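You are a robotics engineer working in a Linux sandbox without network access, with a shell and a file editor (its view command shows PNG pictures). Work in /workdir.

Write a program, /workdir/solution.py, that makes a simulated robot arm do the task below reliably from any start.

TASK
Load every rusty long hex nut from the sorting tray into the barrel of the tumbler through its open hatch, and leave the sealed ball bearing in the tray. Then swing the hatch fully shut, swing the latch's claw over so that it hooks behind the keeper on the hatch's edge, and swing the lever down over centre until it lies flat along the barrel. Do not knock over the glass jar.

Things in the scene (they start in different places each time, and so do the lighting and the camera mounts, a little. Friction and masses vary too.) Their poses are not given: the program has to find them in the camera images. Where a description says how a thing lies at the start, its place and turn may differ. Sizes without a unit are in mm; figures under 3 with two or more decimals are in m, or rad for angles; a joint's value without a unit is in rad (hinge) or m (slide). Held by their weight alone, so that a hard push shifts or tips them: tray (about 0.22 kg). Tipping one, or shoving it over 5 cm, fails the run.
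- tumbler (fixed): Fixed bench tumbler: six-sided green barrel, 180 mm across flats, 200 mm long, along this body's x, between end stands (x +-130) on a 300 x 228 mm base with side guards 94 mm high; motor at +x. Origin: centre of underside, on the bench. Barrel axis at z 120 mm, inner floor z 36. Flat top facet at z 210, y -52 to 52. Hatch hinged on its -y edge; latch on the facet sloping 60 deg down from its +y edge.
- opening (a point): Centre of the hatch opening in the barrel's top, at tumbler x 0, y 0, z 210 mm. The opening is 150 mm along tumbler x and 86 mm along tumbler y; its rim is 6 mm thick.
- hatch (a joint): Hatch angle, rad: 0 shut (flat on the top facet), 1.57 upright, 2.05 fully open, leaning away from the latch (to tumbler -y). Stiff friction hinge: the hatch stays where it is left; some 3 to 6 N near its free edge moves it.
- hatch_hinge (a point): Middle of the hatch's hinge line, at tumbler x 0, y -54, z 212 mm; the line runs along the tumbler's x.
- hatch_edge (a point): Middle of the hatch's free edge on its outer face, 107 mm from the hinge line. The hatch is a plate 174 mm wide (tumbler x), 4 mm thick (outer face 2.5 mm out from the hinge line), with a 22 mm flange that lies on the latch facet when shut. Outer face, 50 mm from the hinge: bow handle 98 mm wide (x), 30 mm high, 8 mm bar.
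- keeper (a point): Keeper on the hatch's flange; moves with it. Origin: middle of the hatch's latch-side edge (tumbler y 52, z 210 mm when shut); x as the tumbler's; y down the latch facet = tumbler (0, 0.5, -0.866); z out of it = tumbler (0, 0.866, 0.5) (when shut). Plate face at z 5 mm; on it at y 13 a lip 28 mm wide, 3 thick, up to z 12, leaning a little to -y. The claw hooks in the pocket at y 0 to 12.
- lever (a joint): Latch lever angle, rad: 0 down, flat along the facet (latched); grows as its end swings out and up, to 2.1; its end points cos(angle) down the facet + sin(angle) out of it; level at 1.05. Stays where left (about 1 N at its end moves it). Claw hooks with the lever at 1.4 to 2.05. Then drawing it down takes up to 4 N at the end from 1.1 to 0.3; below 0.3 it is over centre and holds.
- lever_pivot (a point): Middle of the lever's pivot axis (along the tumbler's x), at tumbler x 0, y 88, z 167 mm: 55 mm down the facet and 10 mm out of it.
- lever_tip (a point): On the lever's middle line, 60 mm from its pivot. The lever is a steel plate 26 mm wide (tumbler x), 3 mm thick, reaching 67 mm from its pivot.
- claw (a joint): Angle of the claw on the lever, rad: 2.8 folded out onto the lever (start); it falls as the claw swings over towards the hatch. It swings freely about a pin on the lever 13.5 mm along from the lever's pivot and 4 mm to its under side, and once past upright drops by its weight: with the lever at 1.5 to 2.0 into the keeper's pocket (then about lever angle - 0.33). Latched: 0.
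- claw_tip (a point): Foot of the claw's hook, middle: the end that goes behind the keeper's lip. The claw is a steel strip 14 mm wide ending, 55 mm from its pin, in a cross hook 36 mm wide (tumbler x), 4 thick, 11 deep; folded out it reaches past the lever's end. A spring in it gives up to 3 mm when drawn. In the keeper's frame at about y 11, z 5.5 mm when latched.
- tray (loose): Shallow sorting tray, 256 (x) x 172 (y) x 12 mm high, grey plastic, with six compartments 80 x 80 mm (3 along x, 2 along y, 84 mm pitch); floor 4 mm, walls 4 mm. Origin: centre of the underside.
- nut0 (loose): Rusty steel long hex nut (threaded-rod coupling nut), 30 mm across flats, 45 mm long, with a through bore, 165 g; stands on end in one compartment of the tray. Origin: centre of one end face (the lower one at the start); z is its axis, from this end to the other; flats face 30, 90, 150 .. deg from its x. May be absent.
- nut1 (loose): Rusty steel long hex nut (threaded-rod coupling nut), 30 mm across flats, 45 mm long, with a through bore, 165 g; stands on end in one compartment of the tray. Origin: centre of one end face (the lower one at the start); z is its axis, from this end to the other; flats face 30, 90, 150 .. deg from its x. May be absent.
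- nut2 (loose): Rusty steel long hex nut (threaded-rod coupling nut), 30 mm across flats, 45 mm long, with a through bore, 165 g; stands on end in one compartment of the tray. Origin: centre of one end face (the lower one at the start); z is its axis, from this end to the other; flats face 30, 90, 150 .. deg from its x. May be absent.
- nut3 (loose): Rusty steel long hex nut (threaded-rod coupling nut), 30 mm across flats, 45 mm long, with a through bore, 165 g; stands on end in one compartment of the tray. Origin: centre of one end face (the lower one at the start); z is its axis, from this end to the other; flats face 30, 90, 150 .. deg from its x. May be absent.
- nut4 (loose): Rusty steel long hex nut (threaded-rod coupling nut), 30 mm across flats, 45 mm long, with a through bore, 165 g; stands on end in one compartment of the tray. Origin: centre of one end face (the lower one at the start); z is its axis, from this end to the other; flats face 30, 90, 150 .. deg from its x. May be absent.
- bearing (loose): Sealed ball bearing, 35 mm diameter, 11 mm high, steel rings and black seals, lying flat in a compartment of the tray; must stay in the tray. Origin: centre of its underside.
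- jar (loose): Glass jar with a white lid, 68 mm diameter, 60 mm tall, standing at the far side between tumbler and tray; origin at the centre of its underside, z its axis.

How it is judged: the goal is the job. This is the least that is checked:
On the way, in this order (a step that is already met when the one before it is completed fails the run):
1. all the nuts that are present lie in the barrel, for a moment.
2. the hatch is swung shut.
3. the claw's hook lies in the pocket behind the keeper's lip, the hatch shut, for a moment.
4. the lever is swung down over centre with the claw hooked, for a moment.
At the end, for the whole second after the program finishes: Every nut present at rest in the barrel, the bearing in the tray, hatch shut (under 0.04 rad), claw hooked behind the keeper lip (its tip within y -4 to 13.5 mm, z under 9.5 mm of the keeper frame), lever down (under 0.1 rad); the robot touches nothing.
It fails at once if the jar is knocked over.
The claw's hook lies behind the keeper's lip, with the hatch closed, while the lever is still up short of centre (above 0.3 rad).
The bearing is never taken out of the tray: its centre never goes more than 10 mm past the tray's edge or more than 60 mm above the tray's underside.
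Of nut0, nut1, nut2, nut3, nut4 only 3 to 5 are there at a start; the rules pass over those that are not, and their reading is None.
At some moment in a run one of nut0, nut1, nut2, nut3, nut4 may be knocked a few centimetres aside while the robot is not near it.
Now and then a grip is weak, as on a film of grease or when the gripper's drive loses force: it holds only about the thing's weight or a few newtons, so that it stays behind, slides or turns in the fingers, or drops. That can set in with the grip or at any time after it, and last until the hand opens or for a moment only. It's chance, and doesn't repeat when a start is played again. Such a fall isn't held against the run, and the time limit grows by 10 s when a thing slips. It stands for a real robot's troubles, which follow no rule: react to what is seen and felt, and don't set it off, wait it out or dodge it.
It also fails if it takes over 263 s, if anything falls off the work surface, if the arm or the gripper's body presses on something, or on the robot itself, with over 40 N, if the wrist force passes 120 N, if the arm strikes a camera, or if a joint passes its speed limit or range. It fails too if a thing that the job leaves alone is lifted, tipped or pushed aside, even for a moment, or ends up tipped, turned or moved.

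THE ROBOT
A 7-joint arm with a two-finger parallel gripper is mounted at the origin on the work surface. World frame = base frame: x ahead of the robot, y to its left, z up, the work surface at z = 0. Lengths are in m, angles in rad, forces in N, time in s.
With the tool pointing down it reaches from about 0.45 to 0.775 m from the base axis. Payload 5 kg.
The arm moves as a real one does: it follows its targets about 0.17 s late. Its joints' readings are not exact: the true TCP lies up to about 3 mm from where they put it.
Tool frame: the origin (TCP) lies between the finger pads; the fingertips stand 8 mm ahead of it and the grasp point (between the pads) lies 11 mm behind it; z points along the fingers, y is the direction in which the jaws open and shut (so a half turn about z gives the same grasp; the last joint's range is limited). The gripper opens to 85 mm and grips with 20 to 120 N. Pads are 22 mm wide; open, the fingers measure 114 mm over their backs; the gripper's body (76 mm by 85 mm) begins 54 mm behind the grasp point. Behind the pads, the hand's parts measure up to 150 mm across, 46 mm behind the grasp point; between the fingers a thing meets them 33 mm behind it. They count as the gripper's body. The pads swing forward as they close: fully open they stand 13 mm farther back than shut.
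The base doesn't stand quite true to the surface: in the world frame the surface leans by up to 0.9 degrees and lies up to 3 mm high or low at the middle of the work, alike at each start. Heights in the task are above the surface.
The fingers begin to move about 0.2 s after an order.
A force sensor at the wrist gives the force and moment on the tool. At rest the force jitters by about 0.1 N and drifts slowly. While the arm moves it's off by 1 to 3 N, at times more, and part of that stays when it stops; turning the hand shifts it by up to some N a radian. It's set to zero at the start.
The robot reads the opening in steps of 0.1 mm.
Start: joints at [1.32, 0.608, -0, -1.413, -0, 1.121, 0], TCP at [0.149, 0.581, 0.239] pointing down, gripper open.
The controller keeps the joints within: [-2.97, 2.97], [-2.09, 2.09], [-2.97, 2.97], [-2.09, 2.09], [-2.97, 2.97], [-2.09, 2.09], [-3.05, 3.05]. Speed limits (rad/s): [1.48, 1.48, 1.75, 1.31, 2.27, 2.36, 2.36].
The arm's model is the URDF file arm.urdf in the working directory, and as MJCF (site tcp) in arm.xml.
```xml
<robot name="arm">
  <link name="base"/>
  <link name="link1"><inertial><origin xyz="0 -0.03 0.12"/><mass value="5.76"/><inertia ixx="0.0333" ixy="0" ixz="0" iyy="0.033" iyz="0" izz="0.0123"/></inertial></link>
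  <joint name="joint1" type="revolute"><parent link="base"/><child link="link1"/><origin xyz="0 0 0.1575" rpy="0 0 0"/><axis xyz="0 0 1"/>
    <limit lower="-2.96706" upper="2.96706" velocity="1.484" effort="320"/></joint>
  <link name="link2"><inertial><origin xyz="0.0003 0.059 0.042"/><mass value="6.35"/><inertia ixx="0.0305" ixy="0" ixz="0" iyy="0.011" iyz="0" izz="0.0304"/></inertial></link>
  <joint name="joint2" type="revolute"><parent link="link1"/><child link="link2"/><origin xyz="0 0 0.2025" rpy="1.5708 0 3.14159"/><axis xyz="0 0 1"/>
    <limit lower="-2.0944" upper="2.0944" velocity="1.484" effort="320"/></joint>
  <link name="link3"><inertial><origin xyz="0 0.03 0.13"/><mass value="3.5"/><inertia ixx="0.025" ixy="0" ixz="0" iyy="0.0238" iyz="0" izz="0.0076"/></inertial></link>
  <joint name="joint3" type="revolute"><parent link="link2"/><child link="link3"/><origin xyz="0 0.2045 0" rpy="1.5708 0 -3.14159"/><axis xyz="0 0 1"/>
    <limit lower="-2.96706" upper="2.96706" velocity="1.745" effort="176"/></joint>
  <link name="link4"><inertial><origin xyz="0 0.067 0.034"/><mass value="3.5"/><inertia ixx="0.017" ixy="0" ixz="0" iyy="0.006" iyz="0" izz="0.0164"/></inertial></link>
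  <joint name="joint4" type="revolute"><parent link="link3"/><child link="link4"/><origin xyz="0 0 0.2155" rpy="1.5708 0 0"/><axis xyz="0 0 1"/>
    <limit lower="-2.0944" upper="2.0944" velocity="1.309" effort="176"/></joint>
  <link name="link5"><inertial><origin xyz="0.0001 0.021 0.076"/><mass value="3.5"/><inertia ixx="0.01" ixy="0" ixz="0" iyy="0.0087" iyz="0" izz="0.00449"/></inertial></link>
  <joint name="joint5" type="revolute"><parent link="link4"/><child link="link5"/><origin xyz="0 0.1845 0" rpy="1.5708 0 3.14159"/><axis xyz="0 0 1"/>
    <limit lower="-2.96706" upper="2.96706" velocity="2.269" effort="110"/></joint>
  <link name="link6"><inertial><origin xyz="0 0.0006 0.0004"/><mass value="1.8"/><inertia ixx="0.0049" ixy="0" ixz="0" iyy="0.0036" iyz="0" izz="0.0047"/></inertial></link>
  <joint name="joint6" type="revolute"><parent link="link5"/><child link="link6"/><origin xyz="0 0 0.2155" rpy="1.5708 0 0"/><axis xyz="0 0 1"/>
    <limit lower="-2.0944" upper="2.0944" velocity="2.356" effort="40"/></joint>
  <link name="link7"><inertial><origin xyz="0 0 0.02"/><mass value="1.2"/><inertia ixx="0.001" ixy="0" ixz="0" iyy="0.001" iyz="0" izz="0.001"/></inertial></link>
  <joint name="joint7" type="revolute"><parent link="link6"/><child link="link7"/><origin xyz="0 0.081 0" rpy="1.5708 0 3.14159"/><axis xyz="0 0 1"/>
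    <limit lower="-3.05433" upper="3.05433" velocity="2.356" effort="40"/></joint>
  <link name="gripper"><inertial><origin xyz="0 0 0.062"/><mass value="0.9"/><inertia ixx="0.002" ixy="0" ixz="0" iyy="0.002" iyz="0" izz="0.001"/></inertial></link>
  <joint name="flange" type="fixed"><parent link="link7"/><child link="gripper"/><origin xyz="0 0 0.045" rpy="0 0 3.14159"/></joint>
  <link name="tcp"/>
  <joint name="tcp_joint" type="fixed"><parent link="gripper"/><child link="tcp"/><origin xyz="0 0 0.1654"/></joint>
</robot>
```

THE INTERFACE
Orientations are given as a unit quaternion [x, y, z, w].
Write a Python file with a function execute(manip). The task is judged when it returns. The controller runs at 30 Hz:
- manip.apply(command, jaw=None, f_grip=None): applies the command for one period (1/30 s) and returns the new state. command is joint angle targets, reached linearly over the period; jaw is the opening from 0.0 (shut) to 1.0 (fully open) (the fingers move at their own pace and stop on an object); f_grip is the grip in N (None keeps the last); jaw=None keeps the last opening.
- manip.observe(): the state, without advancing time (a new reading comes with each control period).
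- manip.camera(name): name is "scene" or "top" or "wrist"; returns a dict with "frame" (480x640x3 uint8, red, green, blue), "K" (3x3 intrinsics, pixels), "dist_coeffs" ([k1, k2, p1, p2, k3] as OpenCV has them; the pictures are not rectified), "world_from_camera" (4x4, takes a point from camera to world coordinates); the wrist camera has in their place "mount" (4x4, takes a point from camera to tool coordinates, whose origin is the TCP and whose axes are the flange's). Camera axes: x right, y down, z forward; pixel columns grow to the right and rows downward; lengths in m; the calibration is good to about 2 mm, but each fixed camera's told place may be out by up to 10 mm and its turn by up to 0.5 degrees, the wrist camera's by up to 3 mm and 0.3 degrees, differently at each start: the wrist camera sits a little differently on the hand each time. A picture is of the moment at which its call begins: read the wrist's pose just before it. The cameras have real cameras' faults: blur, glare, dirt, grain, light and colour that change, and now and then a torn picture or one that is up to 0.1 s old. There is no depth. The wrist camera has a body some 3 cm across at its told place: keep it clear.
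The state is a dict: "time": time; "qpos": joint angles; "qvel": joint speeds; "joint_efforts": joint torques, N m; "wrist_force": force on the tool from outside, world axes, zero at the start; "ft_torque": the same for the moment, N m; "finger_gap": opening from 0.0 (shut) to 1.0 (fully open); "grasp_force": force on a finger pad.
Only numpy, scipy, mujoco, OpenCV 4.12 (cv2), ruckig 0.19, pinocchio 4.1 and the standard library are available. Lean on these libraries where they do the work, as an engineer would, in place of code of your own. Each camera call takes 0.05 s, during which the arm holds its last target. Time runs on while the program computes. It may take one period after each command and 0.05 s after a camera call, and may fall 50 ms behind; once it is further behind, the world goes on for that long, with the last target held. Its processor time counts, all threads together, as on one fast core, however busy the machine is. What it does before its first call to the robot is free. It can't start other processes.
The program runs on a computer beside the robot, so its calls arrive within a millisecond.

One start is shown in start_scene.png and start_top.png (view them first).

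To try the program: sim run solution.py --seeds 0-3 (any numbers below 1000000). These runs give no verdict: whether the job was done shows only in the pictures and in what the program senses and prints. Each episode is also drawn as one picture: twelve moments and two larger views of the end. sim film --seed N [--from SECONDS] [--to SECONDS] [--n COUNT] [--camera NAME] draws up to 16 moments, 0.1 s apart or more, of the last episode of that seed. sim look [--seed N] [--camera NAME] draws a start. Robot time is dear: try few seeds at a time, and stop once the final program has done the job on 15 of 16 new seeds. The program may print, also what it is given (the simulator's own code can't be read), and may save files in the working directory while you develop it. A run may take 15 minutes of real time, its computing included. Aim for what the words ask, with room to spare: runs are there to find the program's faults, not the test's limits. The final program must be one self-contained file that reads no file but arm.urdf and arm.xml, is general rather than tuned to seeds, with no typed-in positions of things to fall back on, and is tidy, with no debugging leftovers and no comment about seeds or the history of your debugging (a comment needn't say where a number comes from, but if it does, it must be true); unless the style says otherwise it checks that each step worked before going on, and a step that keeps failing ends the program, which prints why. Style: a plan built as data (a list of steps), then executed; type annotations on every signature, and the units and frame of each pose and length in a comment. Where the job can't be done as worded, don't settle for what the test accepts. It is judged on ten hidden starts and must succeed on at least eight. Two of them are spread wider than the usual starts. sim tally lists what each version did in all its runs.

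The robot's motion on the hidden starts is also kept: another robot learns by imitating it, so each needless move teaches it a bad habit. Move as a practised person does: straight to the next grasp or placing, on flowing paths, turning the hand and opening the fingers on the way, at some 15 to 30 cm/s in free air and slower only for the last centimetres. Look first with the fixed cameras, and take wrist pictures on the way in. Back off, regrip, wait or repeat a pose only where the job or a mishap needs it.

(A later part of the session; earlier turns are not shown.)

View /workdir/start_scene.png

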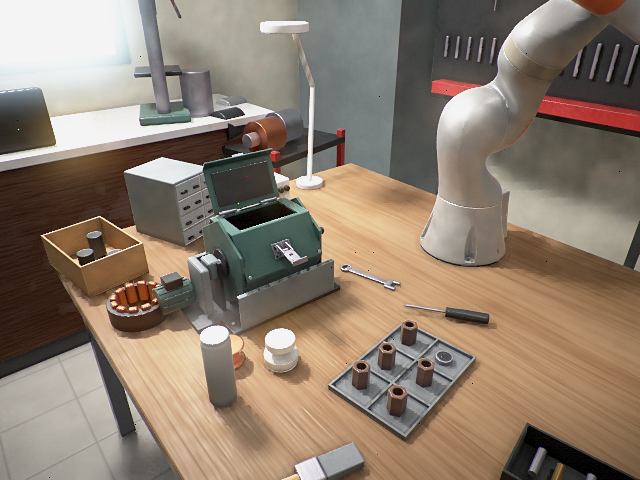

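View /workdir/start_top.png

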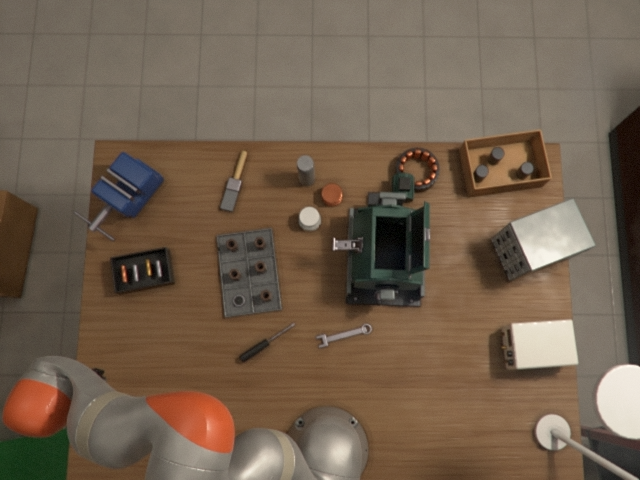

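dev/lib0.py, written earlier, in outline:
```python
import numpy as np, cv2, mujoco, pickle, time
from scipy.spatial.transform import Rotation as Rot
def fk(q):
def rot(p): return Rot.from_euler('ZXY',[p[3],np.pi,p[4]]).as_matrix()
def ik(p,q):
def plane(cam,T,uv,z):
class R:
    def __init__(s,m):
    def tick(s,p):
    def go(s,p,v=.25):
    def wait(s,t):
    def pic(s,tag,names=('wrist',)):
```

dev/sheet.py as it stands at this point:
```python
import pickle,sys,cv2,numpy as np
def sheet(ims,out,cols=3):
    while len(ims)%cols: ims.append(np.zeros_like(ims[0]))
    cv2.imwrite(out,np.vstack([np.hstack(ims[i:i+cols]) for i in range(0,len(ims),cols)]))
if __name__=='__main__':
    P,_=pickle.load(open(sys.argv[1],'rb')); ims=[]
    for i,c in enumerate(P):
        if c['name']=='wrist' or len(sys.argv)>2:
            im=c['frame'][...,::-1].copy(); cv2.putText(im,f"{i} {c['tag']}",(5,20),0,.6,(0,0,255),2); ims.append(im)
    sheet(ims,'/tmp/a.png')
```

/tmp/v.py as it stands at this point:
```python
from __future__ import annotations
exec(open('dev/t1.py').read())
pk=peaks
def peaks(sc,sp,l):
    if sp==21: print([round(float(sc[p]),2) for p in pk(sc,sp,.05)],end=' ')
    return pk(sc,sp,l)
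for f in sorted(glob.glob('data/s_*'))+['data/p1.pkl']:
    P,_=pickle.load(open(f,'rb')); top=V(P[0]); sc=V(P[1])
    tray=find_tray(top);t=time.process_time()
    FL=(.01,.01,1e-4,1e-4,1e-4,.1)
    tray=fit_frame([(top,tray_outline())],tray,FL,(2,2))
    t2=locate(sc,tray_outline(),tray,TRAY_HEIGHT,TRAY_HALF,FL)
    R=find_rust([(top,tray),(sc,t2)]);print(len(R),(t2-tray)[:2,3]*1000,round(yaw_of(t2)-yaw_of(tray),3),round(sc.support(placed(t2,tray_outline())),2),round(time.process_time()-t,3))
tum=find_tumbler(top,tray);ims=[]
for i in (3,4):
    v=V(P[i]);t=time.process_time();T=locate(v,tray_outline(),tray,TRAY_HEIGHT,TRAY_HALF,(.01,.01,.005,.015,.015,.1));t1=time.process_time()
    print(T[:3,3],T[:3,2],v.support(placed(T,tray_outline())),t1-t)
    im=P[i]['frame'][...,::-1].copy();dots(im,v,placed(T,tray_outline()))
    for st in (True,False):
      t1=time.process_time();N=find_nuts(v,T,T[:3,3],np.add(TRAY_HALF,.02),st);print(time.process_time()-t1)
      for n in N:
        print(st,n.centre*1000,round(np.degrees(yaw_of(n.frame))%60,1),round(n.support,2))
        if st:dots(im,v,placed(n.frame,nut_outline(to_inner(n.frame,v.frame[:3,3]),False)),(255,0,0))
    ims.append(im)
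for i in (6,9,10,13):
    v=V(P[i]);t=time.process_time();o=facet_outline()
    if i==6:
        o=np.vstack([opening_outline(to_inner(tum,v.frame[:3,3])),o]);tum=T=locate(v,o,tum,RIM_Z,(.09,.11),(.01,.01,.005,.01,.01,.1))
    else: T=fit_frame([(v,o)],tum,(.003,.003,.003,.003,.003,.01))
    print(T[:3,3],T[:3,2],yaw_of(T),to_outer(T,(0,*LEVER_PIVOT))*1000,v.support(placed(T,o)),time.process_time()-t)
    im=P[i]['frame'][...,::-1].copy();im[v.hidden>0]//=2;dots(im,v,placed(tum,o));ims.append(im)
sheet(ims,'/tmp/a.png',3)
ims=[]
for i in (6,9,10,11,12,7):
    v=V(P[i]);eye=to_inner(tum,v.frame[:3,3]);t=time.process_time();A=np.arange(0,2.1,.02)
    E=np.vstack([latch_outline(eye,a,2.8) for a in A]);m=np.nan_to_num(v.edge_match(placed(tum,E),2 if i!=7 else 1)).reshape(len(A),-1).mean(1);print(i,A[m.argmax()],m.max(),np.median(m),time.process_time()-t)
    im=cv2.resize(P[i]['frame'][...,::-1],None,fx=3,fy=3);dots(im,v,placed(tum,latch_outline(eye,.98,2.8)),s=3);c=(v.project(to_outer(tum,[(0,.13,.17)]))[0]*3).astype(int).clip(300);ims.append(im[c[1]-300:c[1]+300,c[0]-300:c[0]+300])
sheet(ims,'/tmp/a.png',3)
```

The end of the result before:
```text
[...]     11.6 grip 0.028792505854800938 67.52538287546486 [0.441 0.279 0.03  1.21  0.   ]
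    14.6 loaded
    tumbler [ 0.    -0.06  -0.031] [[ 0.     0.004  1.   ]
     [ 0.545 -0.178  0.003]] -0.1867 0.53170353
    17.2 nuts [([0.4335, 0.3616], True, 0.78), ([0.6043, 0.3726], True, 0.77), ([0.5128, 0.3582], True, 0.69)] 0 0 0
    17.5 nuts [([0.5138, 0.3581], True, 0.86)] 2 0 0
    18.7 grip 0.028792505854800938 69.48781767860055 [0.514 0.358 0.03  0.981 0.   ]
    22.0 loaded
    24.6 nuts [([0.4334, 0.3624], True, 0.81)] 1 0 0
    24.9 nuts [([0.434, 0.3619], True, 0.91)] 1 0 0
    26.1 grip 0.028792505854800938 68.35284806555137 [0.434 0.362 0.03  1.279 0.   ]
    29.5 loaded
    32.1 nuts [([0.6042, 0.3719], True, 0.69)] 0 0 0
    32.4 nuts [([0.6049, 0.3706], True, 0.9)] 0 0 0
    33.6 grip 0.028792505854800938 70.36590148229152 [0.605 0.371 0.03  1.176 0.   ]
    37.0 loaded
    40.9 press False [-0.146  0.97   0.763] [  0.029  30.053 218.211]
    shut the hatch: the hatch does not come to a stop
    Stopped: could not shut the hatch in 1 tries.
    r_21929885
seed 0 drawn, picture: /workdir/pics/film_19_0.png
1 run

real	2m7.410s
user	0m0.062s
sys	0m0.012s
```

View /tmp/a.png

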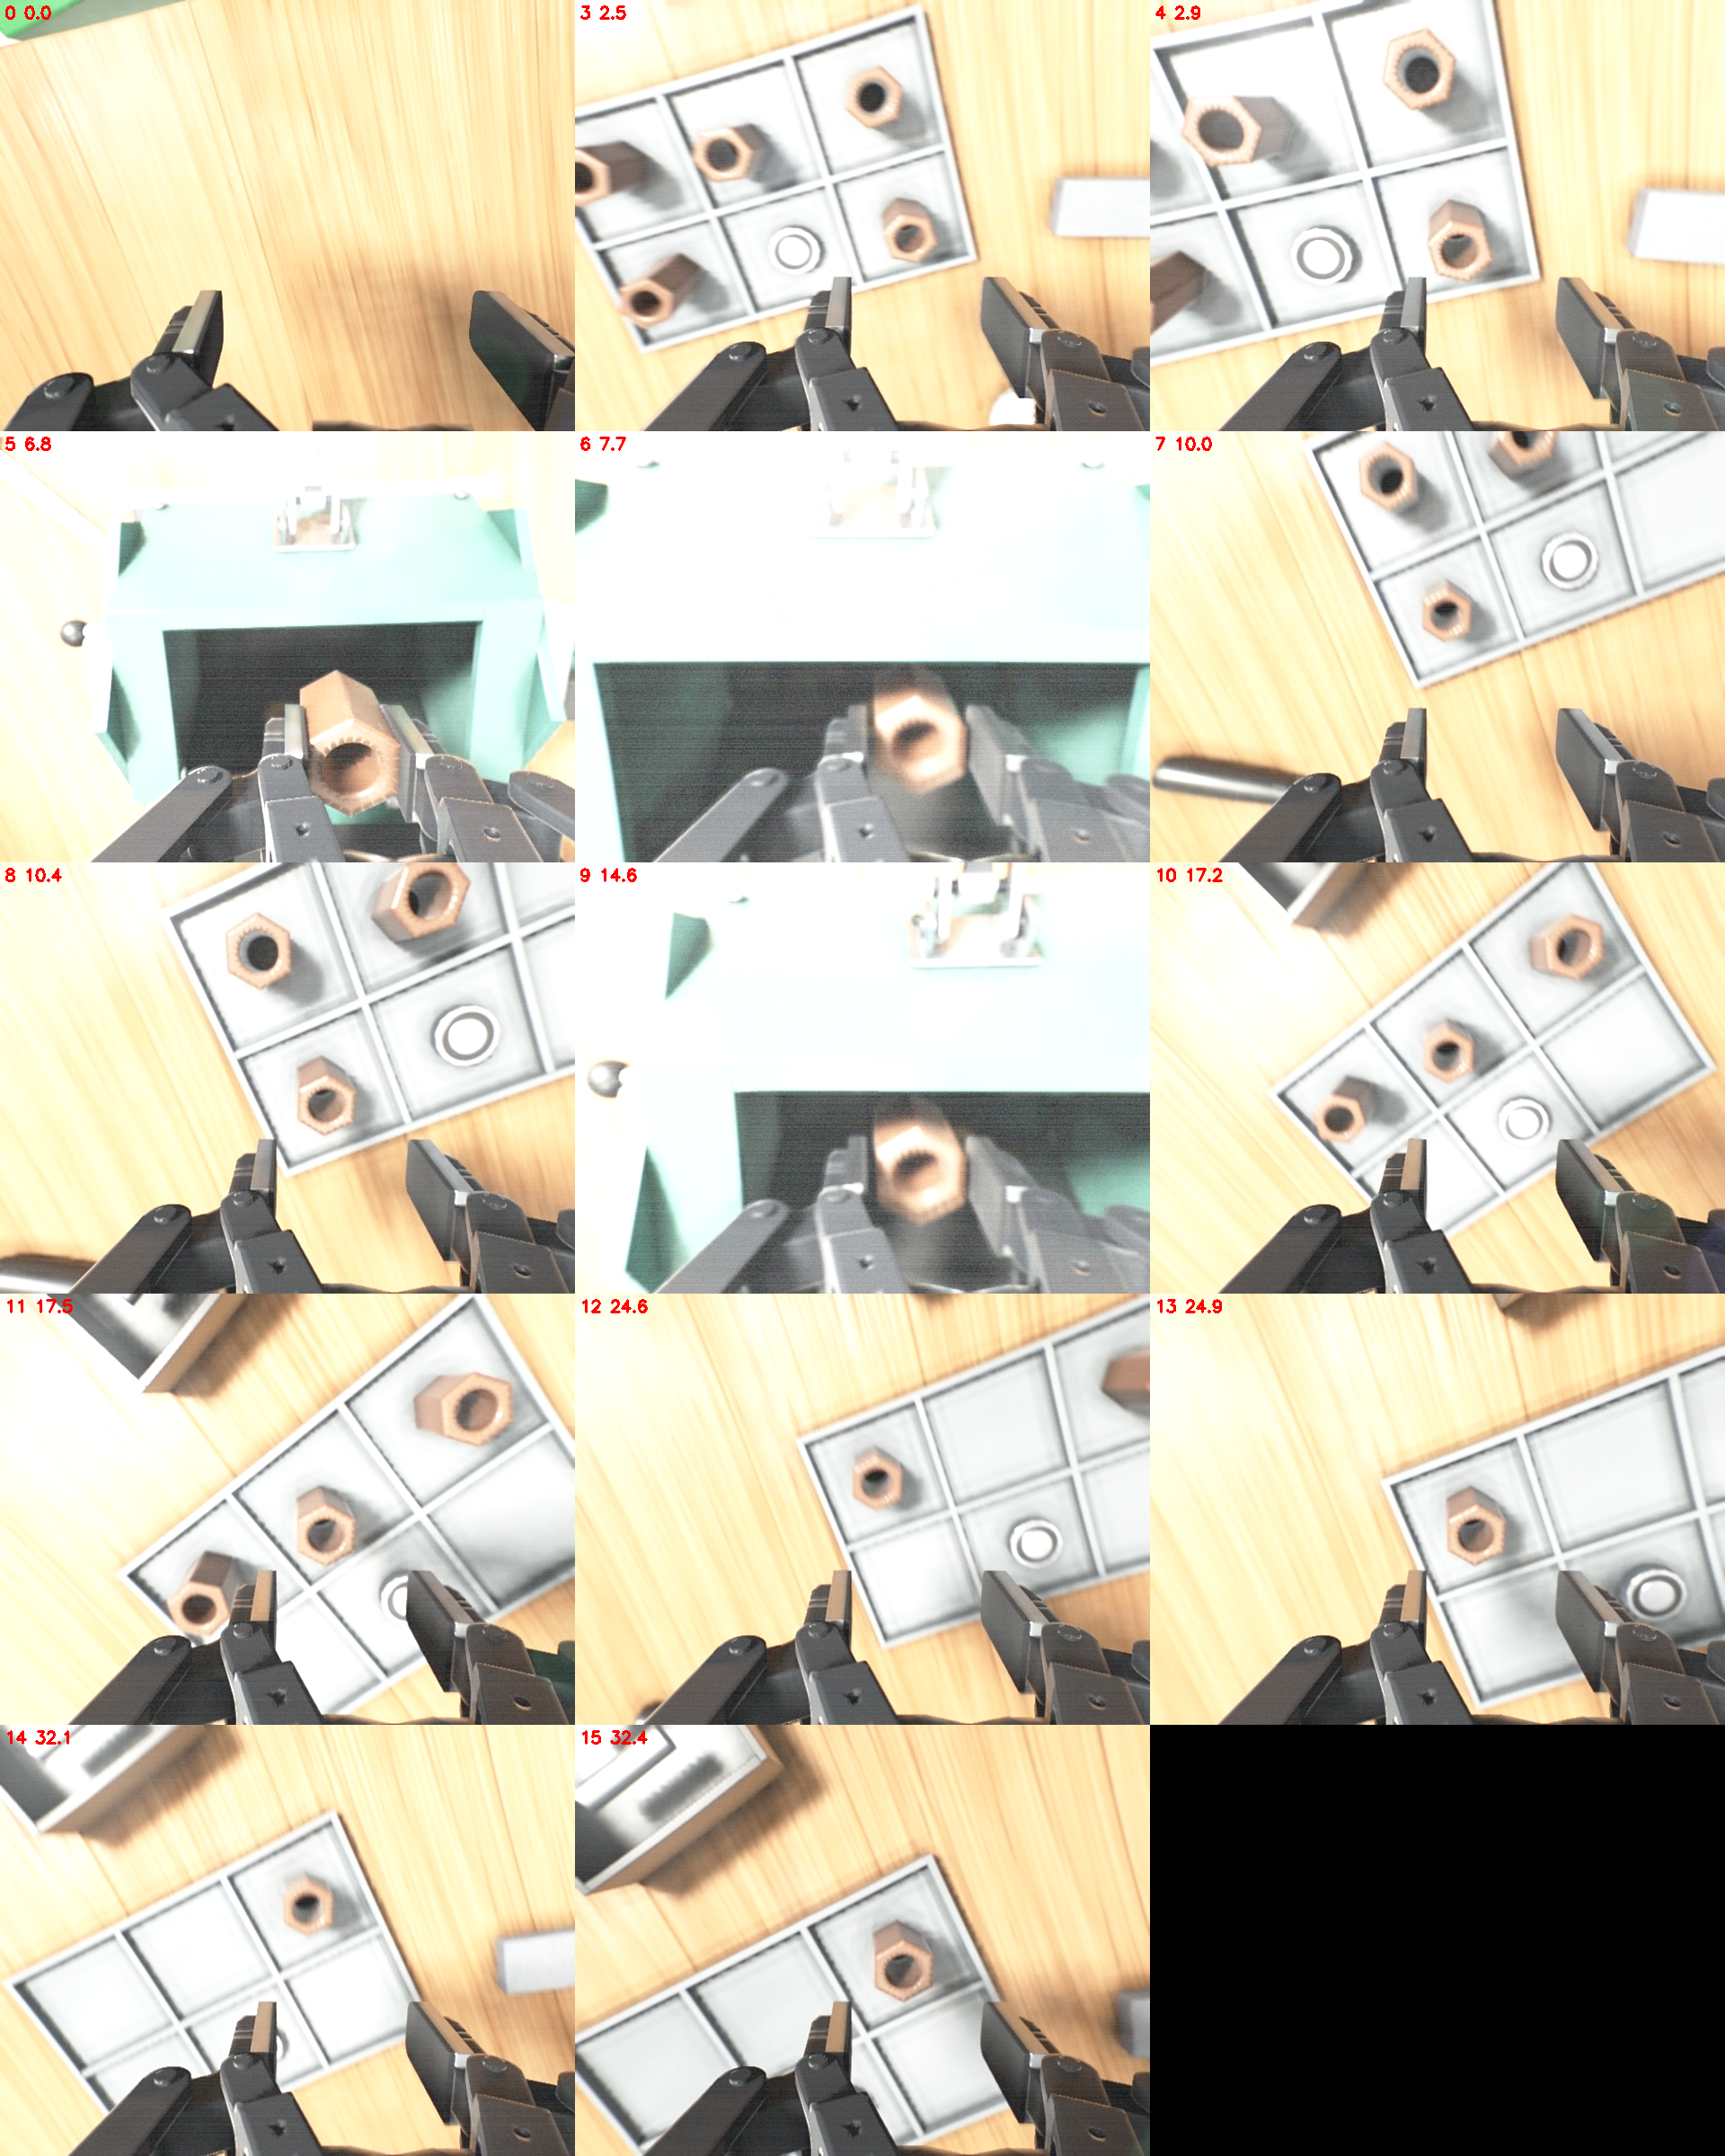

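```bash
cd /workdir; cat > dev/log.py <<'E'
import sys,pickle,glob,os; sys.path.insert(0,'/workdir/dev')
from lib0 import *
np.set_printoptions(precision=1,suppress=True,linewidth=200)
f=sys.argv[1] if sys.argv[1]!='-' else max(glob.glob('data/r_*'),key=os.path.getmtime)
P,L=pickle.load(open(f if '/' in f else f'data/{f}.pkl','rb'));a,b=map(float,sys.argv[2:4]);k=int(sys.argv[4]) if len(sys.argv)>4 else 2
prev=None
for i,(q,j,s) in enumerate(L):
    T=fk(s['qpos']);p=T[:3,3];v=0 if prev is None else np.linalg.norm(p-prev[0])/(s['time']-prev[1]);prev=p,s['time']
    if a<=s['time']<=b and i%k==0:
        U=np.linalg.inv([c for c in P if c['st']['time']<=s['time']][-1]['tum'] if P[-1]['st']['time']>s['time']+99 else P[-1]['tum'])
        print(f"{s['time']:.2f}",(U@T)[:3,3]*1000,f"v {v*100:.0f}",'F',U[:3,:3]@s['wrist_force'],f"jaw {j*85:.0f} gap {s['finger_gap']*85:.1f} g {s['grasp_force']:.0f}")
E
python dev/log.py - 37 43 2; python dev/log.py - 9.5 12.5 1; sim film --seed 0 --from 37.5 --to 41 --n 12
```

```text
37.13 [ 18.    5.  176.6] v 1 F [-0.3 -0.1 -0.3] jaw 47 gap 46.8 g 0
37.20 [ 17.9   5.  176.6] v 0 F [-0.  -0.3 -0.6] jaw 47 gap 46.8 g 0
37.27 [ 17.5   5.  178.3] v 3 F [ 0.4 -0.1 -0.8] jaw 0 gap 46.8 g 0
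37.33 [ 16.6   5.  183.1] v 9 F [ 0.9  0.7 -1.3] jaw 0 gap 46.8 g 0
37.40 [ 15.    5.  192.1] v 15 F [ 0.7 -0.4 -1.9] jaw 0 gap 46.8 g 0
37.47 [ 12.8   5.  204.9] v 21 F [-1.1 -0.8 -3.5] jaw 0 gap 43.3 g 0
37.53 [ 10.2   4.9 220.1] v 24 F [-0.3 -1.4 -2.6] jaw 0 gap 33.6 g 0
37.60 [  7.4   4.6 236.6] v 25 F [-1.   0.4 -1.8] jaw 0 gap 23.6 g 0
37.67 [  5.    3.5 253.7] v 26 F [-0.1 -0.4  0.3] jaw 0 gap 13.6 g 0
37.73 [  3.2   1.4 270.9] v 26 F [0.8 0.7 0.8] jaw 0 gap 3.7 g 0
37.80 [  2.2  -1.9 288.2] v 26 F [-1.3  0.6  0.4] jaw 0 gap 0.0 g 0
37.87 [  1.6  -6.1 305.3] v 26 F [-1.9 -0.2  1.8] jaw 0 gap 0.0 g 0
37.93 [  1.4 -11.4 321.6] v 25 F [-1.4  0.3  3.1] jaw 0 gap 0.0 g 0
38.00 [  1.2 -18.6 335.4] v 23 F [0.1 2.9 1.4] jaw 0 gap 0.0 g 0
38.07 [  1.1 -28.8 345.4] v 21 F [-0.3  2.8  2.9] jaw 0 gap 0.0 g 0
38.13 [  1.1 -42.  351.3] v 22 F [-2.   1.   2.2] jaw 0 gap 0.0 g 0
38.20 [  1.1 -57.5 354. ] v 24 F [-0.4  0.5  2.9] jaw 0 gap 0.0 g 0
38.27 [  1.  -74.  354.5] v 25 F [-1.4  1.3  0.1] jaw 0 gap 0.0 g 0
38.33 [  1.  -90.2 352.4] v 24 F [-0.2 -0.6  2.8] jaw 0 gap 0.0 g 0
38.40 [   0.9 -104.4  347. ] v 22 F [-0.5 -3.   2.7] jaw 0 gap 0.0 g 0
38.47 [   0.8 -114.8  338. ] v 20 F [-1.  -3.   1.6] jaw 0 gap 0.0 g 0
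38.53 [   0.6 -120.2  327.4] v 17 F [-0.4 -2.8  0.6] jaw 0 gap 0.0 g 0
38.60 [   0.3 -120.2  318.1] v 13 F [-1.  -2.2 -2.9] jaw 0 gap 0.0 g 0
38.67 [   0.2 -116.   312.3] v 10 F [-0.6 -0.7 -3.1] jaw 0 gap 0.0 g 0
38.73 [   0.2 -109.   310.1] v 11 F [-0.2  0.6 -1.3] jaw 0 gap 0.0 g 0
38.80 [   0.2 -100.7  310.2] v 13 F [ 1.   0.3 -0.1] jaw 0 gap 0.0 g 0
38.87 [  0.3 -91.7 311.4] v 13 F [-2.2 -5.4  4.9] jaw 0 gap -0.0 g 2
38.93 [  0.4 -82.4 312.8] v 14 F [ 0.  -3.5  4.3] jaw 0 gap -0.0 g 2
39.00 [  0.4 -72.6 313.6] v 15 F [-0.  -2.7  4. ] jaw 0 gap -0.0 g 2
39.07 [  0.4 -62.8 313.5] v 15 F [-0.9 -1.8  3.6] jaw 0 gap -0.0 g 1
39.13 [  0.4 -53.  312.7] v 15 F [-1.1 -2.6  2.5] jaw 0 gap -0.0 g 1
39.20 [  0.5 -43.3 310.8] v 15 F [-1.5 -1.2  2.4] jaw 0 gap -0.0 g 1
39.27 [  0.5 -33.9 308. ] v 15 F [-0.2 -1.   1.9] jaw 0 gap -0.0 g 1
39.33 [  0.5 -24.8 304.2] v 15 F [-0.9  0.4  4.2] jaw 0 gap -0.0 g 1
39.40 [  0.5 -16.1 299.5] v 15 F [-0.2 -1.5  4. ] jaw 0 gap -0.0 g 1
39.47 [  0.5  -8.  293.9] v 15 F [-2.4  0.5  3.3] jaw 0 gap -0.0 g 1
39.53 [  0.5  -0.6 287.4] v 15 F [-0.7  0.7  2.2] jaw 0 gap -0.0 g 1
39.60 [  0.5   6.1 280.4] v 15 F [-0.1  1.   2.9] jaw 0 gap -0.0 g 1
39.67 [  0.4  11.9 273.1] v 14 F [-0.2  1.2  2.2] jaw 0 gap -0.0 g 1
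39.73 [  0.3  16.6 266.1] v 12 F [0.6 0.1 2.1] jaw 0 gap 0.0 g 1
39.80 [  0.3  20.1 259.8] v 10 F [-1.1 -0.2  0.1] jaw 0 gap 0.0 g 1
39.87 [  0.2  22.7 254.3] v 9 F [0.6 0.4 1.2] jaw 0 gap 0.0 g 1
39.93 [  0.2  24.7 249.3] v 8 F [0.3 0.8 1.4] jaw 0 gap 0.0 g 0
40.00 [  0.2  26.2 244.6] v 7 F [-0.3  1.8  0.6] jaw 0 gap 0.0 g 0
40.07 [  0.1  27.4 240.1] v 7 F [-0.9  1.   0.7] jaw 0 gap 0.0 g 0
40.13 [  0.2  28.3 235.9] v 6 F [-0.5  1.1  0.7] jaw 0 gap 0.0 g 0
40.20 [  0.1  28.9 232. ] v 6 F [0.4 0.7 1.2] jaw 0 gap 0.0 g 0
40.27 [  0.1  29.4 228.8] v 5 F [-0.8  1.2  0.9] jaw 0 gap 0.0 g 0
40.33 [  0.   29.7 226.3] v 3 F [ 0.2  1.1 -0.1] jaw 0 gap 0.0 g 0
40.40 [  0.   29.9 224.4] v 2 F [-0.4  0.9  0.8] jaw 0 gap 0.0 g 0
40.47 [  0.   30.  223.1] v 2 F [0.1 1.2 0.6] jaw 0 gap 0.0 g 0
40.53 [  0.   30.  222.1] v 2 F [0.1 0.8 1.2] jaw 0 gap 0.0 g 0
40.60 [  0.   30.  221.1] v 1 F [-0.3  1.1  0.6] jaw 0 gap 0.0 g 0
40.67 [  0.   30.  220.3] v 1 F [-0.1  0.6  0.8] jaw 0 gap 0.0 g 0
40.73 [  0.   30.  219.5] v 1 F [-0.3  0.7  1. ] jaw 0 gap 0.0 g 0
40.80 [  0.   30.  218.9] v 1 F [-0.4  0.7  0.7] jaw 0 gap 0.0 g 0
40.87 [  0.   30.1 218.4] v 1 F [-0.4  1.   0.6] jaw 0 gap 0.0 g 0
9.52 [-124.7  288.9  197.8] v 27 F [-1.3  0.5 -0.7] jaw 48 gap 48.0 g 0
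9.55 [-128.1  296.8  195.2] v 27 F [ 0.8  0.1 -1.2] jaw 48 gap 48.0 g 0
9.58 [-131.6  304.7  192.7] v 27 F [ 1.1  0.2 -0. ] jaw 48 gap 48.0 g 0
9.62 [-135.   312.6  190.3] v 27 F [2.7 0.5 1.3] jaw 48 gap 48.0 g 0
9.65 [-138.5  320.5  187.8] v 27 F [ 2.3 -1.1  0.4] jaw 48 gap 48.0 g 0
9.68 [-141.9  328.5  185.3] v 27 F [ 1.3 -0.3  1. ] jaw 48 gap 48.0 g 0
9.72 [-145.3  336.4  182.8] v 27 F [-1.4 -0.7 -1.2] jaw 48 gap 48.0 g 0
9.75 [-148.8  344.3  180.3] v 27 F [ 0.3 -0.8  0. ] jaw 48 gap 48.0 g 0
9.78 [-152.3  352.2  177.8] v 27 F [-0.   0.5  0. ] jaw 48 gap 48.0 g 0
9.82 [-155.7  360.1  175.3] v 27 F [ 0.7  0.1 -1.2] jaw 48 gap 48.0 g 0
9.85 [-159.1  368.   172.9] v 27 F [-0.4 -0.2  0.9] jaw 48 gap 48.0 g 0
9.88 [-162.6  375.9  170.4] v 27 F [-0.7 -0.6 -0.2] jaw 48 gap 48.0 g 0
9.92 [-166.   383.7  167.8] v 27 F [-0.6  1.6 -1.6] jaw 48 gap 48.0 g 0
9.95 [-169.3  391.2  165.2] v 26 F [-1.1  1.5 -0.9] jaw 48 gap 48.0 g 0
9.98 [-172.5  398.4  162.4] v 25 F [-2.9  2.3 -0.7] jaw 48 gap 48.0 g 0
10.02 [-175.5  405.   159.4] v 23 F [-1.3  3.2 -1.6] jaw 48 gap 48.0 g 0
10.10 [-181.3  417.5  151.1] v 19 F [ 0.2  2.4 -1.3] jaw 48 gap 48.0 g 0
10.13 [-182.8  420.8  147.9] v 14 F [-0.   2.1  0.6] jaw 48 gap 48.0 g 0
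10.17 [-183.8  423.3  143.8] v 15 F [-1.2  2.9  0.9] jaw 48 gap 48.0 g 0
10.20 [-184.7  425.2  138.9] v 16 F [-1.   2.2 -0.4] jaw 48 gap 48.0 g 0
10.23 [-185.4  426.6  133.8] v 16 F [-2.4  2.   0.2] jaw 48 gap 48.0 g 0
10.27 [-185.9  427.5  128.7] v 16 F [-1.4 -0.1 -0.9] jaw 48 gap 48.0 g 0
10.30 [-186.2  428.1  123.7] v 15 F [ 0.3 -0.2  0.2] jaw 48 gap 48.0 g 0
10.33 [-186.5  428.6  119. ] v 14 F [ 0.9 -0.1 -1.2] jaw 48 gap 48.0 g 0
10.37 [-186.7  428.9  114.5] v 13 F [ 0.7 -1.  -1.5] jaw 48 gap 48.0 g 0
10.45 [-187.   429.4  104.8] v 12 F [-0.4  0.9 -2. ] jaw 48 gap 48.0 g 0
10.48 [-187.1  429.5  101.7] v 9 F [ 0.9 -0.1  1.4] jaw 48 gap 48.0 g 0
10.52 [-187.1  429.7   98.3] v 10 F [ 0.5 -0.5  0.7] jaw 48 gap 48.0 g 0
10.55 [-187.1  429.8   94.6] v 11 F [ 0.9 -0.2  0.8] jaw 48 gap 48.0 g 0
10.58 [-187.2  429.9   90.9] v 11 F [ 0.1 -0.3  0.8] jaw 48 gap 48.0 g 0
10.62 [-187.3  430.    87.2] v 11 F [ 1.1 -0.9 -0.3] jaw 48 gap 48.0 g 0
10.65 [-187.3  430.    83.7] v 11 F [ 1.1 -0.8  0.8] jaw 48 gap 48.0 g 0
10.68 [-187.2  430.1   80.2] v 10 F [ 1.1 -0.3  1.7] jaw 48 gap 48.0 g 0
10.72 [-187.1  430.    76.8] v 10 F [ 0.5 -0.6  1.7] jaw 48 gap 48.0 g 0
10.75 [-187.1  430.    73.4] v 10 F [ 0.4 -1.3  1. ] jaw 48 gap 48.0 g 0
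10.78 [-187.   430.    70.2] v 10 F [-1.  -1.3  0. ] jaw 48 gap 48.0 g 0
10.82 [-186.9  430.    67. ] v 10 F [ 0.1 -1.6 -0.1] jaw 48 gap 48.0 g 0
10.85 [-186.8  430.    64. ] v 9 F [-0.1 -1.2 -0.9] jaw 48 gap 48.0 g 0
10.88 [-186.7  429.9   61. ] v 9 F [ 0.4 -0.4  0.2] jaw 48 gap 48.0 g 0
10.92 [-186.6  429.9   58.3] v 8 F [ 1.5 -0.4 -0.3] jaw 48 gap 48.0 g 0
10.95 [-186.6  429.9   55.6] v 8 F [ 1.5 -0.6 -0.4] jaw 48 gap 48.0 g 0
10.98 [-186.5  429.8   53. ] v 8 F [ 0.7 -0.3 -0.2] jaw 48 gap 48.0 g 0
11.02 [-186.5  429.8   50.5] v 8 F [ 0.9 -0.4  0.3] jaw 48 gap 48.0 g 0
11.05 [-186.5  429.8   48. ] v 7 F [1.7 0.5 0.1] jaw 48 gap 48.0 g 0
11.08 [-186.5  429.9   45.6] v 7 F [ 0.4 -0.6 -1.1] jaw 48 gap 48.0 g 0
11.12 [-186.5  429.8   43.2] v 7 F [-0.2 -1.  -0.5] jaw 48 gap 48.0 g 0
11.15 [-186.5  429.9   40.9] v 7 F [-0.5 -0.  -0.6] jaw 48 gap 48.0 g 0
11.18 [-186.5  429.8   38.7] v 7 F [-0.5  0.4 -1.2] jaw 48 gap 48.0 g 0
11.22 [-186.5  429.8   36.7] v 6 F [-0.7  0.6 -1.4] jaw 0 gap 48.0 g 0
11.25 [-186.5  429.8   34.8] v 6 F [ 0.2  0.4 -0.2] jaw 0 gap 48.0 g 0
11.28 [-186.5  429.8   33.2] v 5 F [-0.4 -0.1 -0.4] jaw 0 gap 48.0 g 0
11.32 [-186.6  429.8   31.9] v 4 F [-0.2 -0.6 -0.4] jaw 0 gap 48.0 g 0
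11.35 [-186.6  429.8   30.9] v 3 F [-0.1 -0.2 -0.4] jaw 0 gap 48.0 g 0
11.38 [-186.6  429.8   30.1] v 2 F [ 0.1 -0.3 -0.5] jaw 0 gap 48.0 g 0
11.42 [-186.6  429.8   29.5] v 2 F [ 0.3 -0.5 -1.1] jaw 0 gap 44.4 g 0
11.45 [-186.6  429.8   29.2] v 1 F [ 0.3 -0.1 -0.8] jaw 0 gap 39.7 g 0
11.48 [-186.6  429.8   28.9] v 1 F [ 0.3  0.1 -0.7] jaw 0 gap 34.8 g 0
11.52 [-186.5  429.8   28.7] v 1 F [3.4 1.4 1.2] jaw 0 gap 29.8 g 2
11.55 [-186.4  429.9   28.9] v 1 F [-2.8 -2.9 20.4] jaw 0 gap 28.8 g 68
11.58 [-186.4  429.9   28.9] v 0 F [-3.  -2.9 22.1] jaw 0 gap 28.8 g 68
11.62 [-186.4  429.9   28.8] v 0 F [-3.4 -3.3 23.7] jaw 0 gap 28.8 g 68
11.65 [-186.4  429.9   28.8] v 0 F [-3.5 -3.4 24.3] jaw 0 gap 28.8 g 68
11.68 [-186.4  429.9   28.9] v 0 F [-3.2 -3.2 22.2] jaw 0 gap 28.8 g 68
11.72 [-186.5  429.9   28.9] v 0 F [-2.1 -2.3 13.7] jaw 0 gap 28.7 g 68
11.75 [-186.5  429.9   29.1] v 0 F [ 0.7 -0.  -2.3] jaw 0 gap 28.7 g 69
11.78 [-186.6  429.8   29.5] v 1 F [ 0.5 -0.4 -2.6] jaw 0 gap 28.7 g 69
11.82 [-186.6  429.8   30.6] v 3 F [-0.1 -0.5 -2.8] jaw 0 gap 28.7 g 69
11.85 [-186.6  429.7   32.3] v 5 F [ 0.  -0.7 -2.6] jaw 0 gap 28.7 g 69
11.88 [-186.6  429.7   34.9] v 8 F [ 0.1 -1.  -4.1] jaw 0 gap 28.7 g 69
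11.92 [-186.6  429.8   38.3] v 10 F [ 1.8 -0.  -2.3] jaw 0 gap 28.7 g 69
11.95 [-186.5  429.8   42.5] v 13 F [ 2.5 -0.4 -3.5] jaw 0 gap 28.7 g 69
11.98 [-186.5  429.8   47.3] v 15 F [ 1.  -0.1 -2.5] jaw 0 gap 28.7 g 69
12.02 [-186.4  429.8   52.7] v 16 F [ 0.3 -0.9 -3.4] jaw 0 gap 28.7 g 69
12.05 [-186.2  429.5   58.4] v 17 F [ 0.2  1.2 -3.6] jaw 0 gap 28.7 g 69
12.08 [-185.9  429.    64.3] v 18 F [ 0.9  1.6 -2.5] jaw 0 gap 28.7 g 69
12.12 [-185.4  428.    70.3] v 18 F [ 0.3  0.8 -1. ] jaw 0 gap 28.7 g 69
12.15 [-184.6  426.3   76.3] v 19 F [ 1.2  1.5 -1.9] jaw 0 gap 28.7 g 69
12.18 [-183.5  423.9   82.1] v 19 F [ 0.4  1.8 -0.5] jaw 0 gap 28.7 g 69
12.22 [-181.9  420.6   87.8] v 20 F [ 0.1  0.7 -0.2] jaw 0 gap 28.7 g 69
12.25 [-180.   416.4   93.3] v 21 F [-0.5  3.3 -1.3] jaw 0 gap 28.7 g 69
12.28 [-177.8  411.5   98.6] v 23 F [-0.4  2.3 -1.9] jaw 0 gap 28.7 g 69
12.32 [-175.4  406.   103.8] v 24 F [ 0.3  1.7 -1.8] jaw 0 gap 28.7 g 69
12.35 [-172.7  400.1  108.8] v 25 F [ 0.9  2.3 -2.2] jaw 0 gap 28.7 g 69
12.38 [-169.9  393.8  113.8] v 25 F [-0.9  1.4 -2.4] jaw 0 gap 28.7 g 69
12.42 [-167.1  387.3  118.7] v 26 F [-2.2  2.6 -1.1] jaw 0 gap 28.7 g 69
12.45 [-164.1  380.6  123.5] v 26 F [-2.6  0.4  0.3] jaw 0 gap 28.7 g 69
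12.48 [-161.2  373.9  128.4] v 27 F [-1.6  1.9 -1. ] jaw 0 gap 28.7 g 69
picture: /workdir/pics/part_0_0.png
```

View /workdir/pics/part_0_0.png

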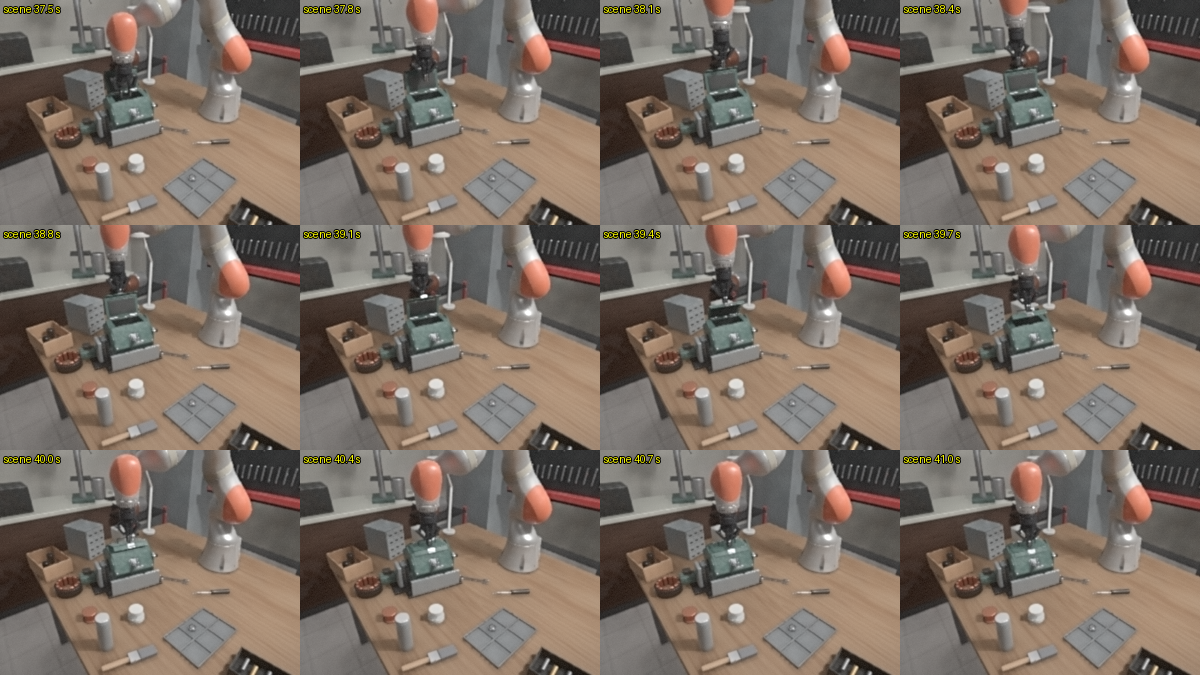

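```bash
cd /workdir; cat > dev/t1.py <<'E'
import sys,glob,pickle,time,os; sys.path.insert(0,'/workdir/dev')
from full import *
from sheet import sheet
np.set_printoptions(precision=3,suppress=True,linewidth=150)
def V(c):
    v=View(c['frame'],c['K'],c['dist_coeffs'],c['T'])
    if c['name']=='wrist': v.hidden=hand_mask(View(c['frame'],c['K'],c['dist_coeffs'],c['mount']),c['st']['finger_gap']*.085,c.get('holding',False))
    return v
def dots(im,v,e,col=(0,0,255),s=1):
    for p in v.project(e[:,:3]): cv2.circle(im,tuple(((p+.5)*s-.5).round().astype(int).tolist()),1,col,-1)
def load(n): return pickle.load(open(f'/workdir/data/{n}.pkl','rb'))[0]
def big(c,s): return cv2.resize(c['frame'][...,::-1],None,fx=s,fy=s,interpolation=cv2.INTER_CUBIC)
E
cat > /tmp/v.py <<'E'
exec(open('dev/t1.py').read())
P=load('r_21929885');tum=P[-1]['tum'];ims=[]
for i in (5,9):
    v=V(P[i]);im=big(P[i],3);im=(255*(im/255.)**2).astype(np.uint8);o=np.vstack([opening_outline(to_inner(tum,v.frame[:3,3])),facet_outline()]);dots(im,v,placed(tum,o),s=3);ims.append(im[:1100])
    print(to_inner(tum,v.frame[:3,3]),P[i]['st']['qvel'])
sheet(ims,'/tmp/a.png',1)
E
python /tmp/v.py
```

View /tmp/a.png

```text
[-0.014  0.085  0.395] [-0.086 -0.04   0.002 -0.062  0.    -0.022 -0.081]
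[-0.038  0.077  0.315] [-0.003  0.069 -0.    -0.04  -0.    -0.11  -0.003]
```

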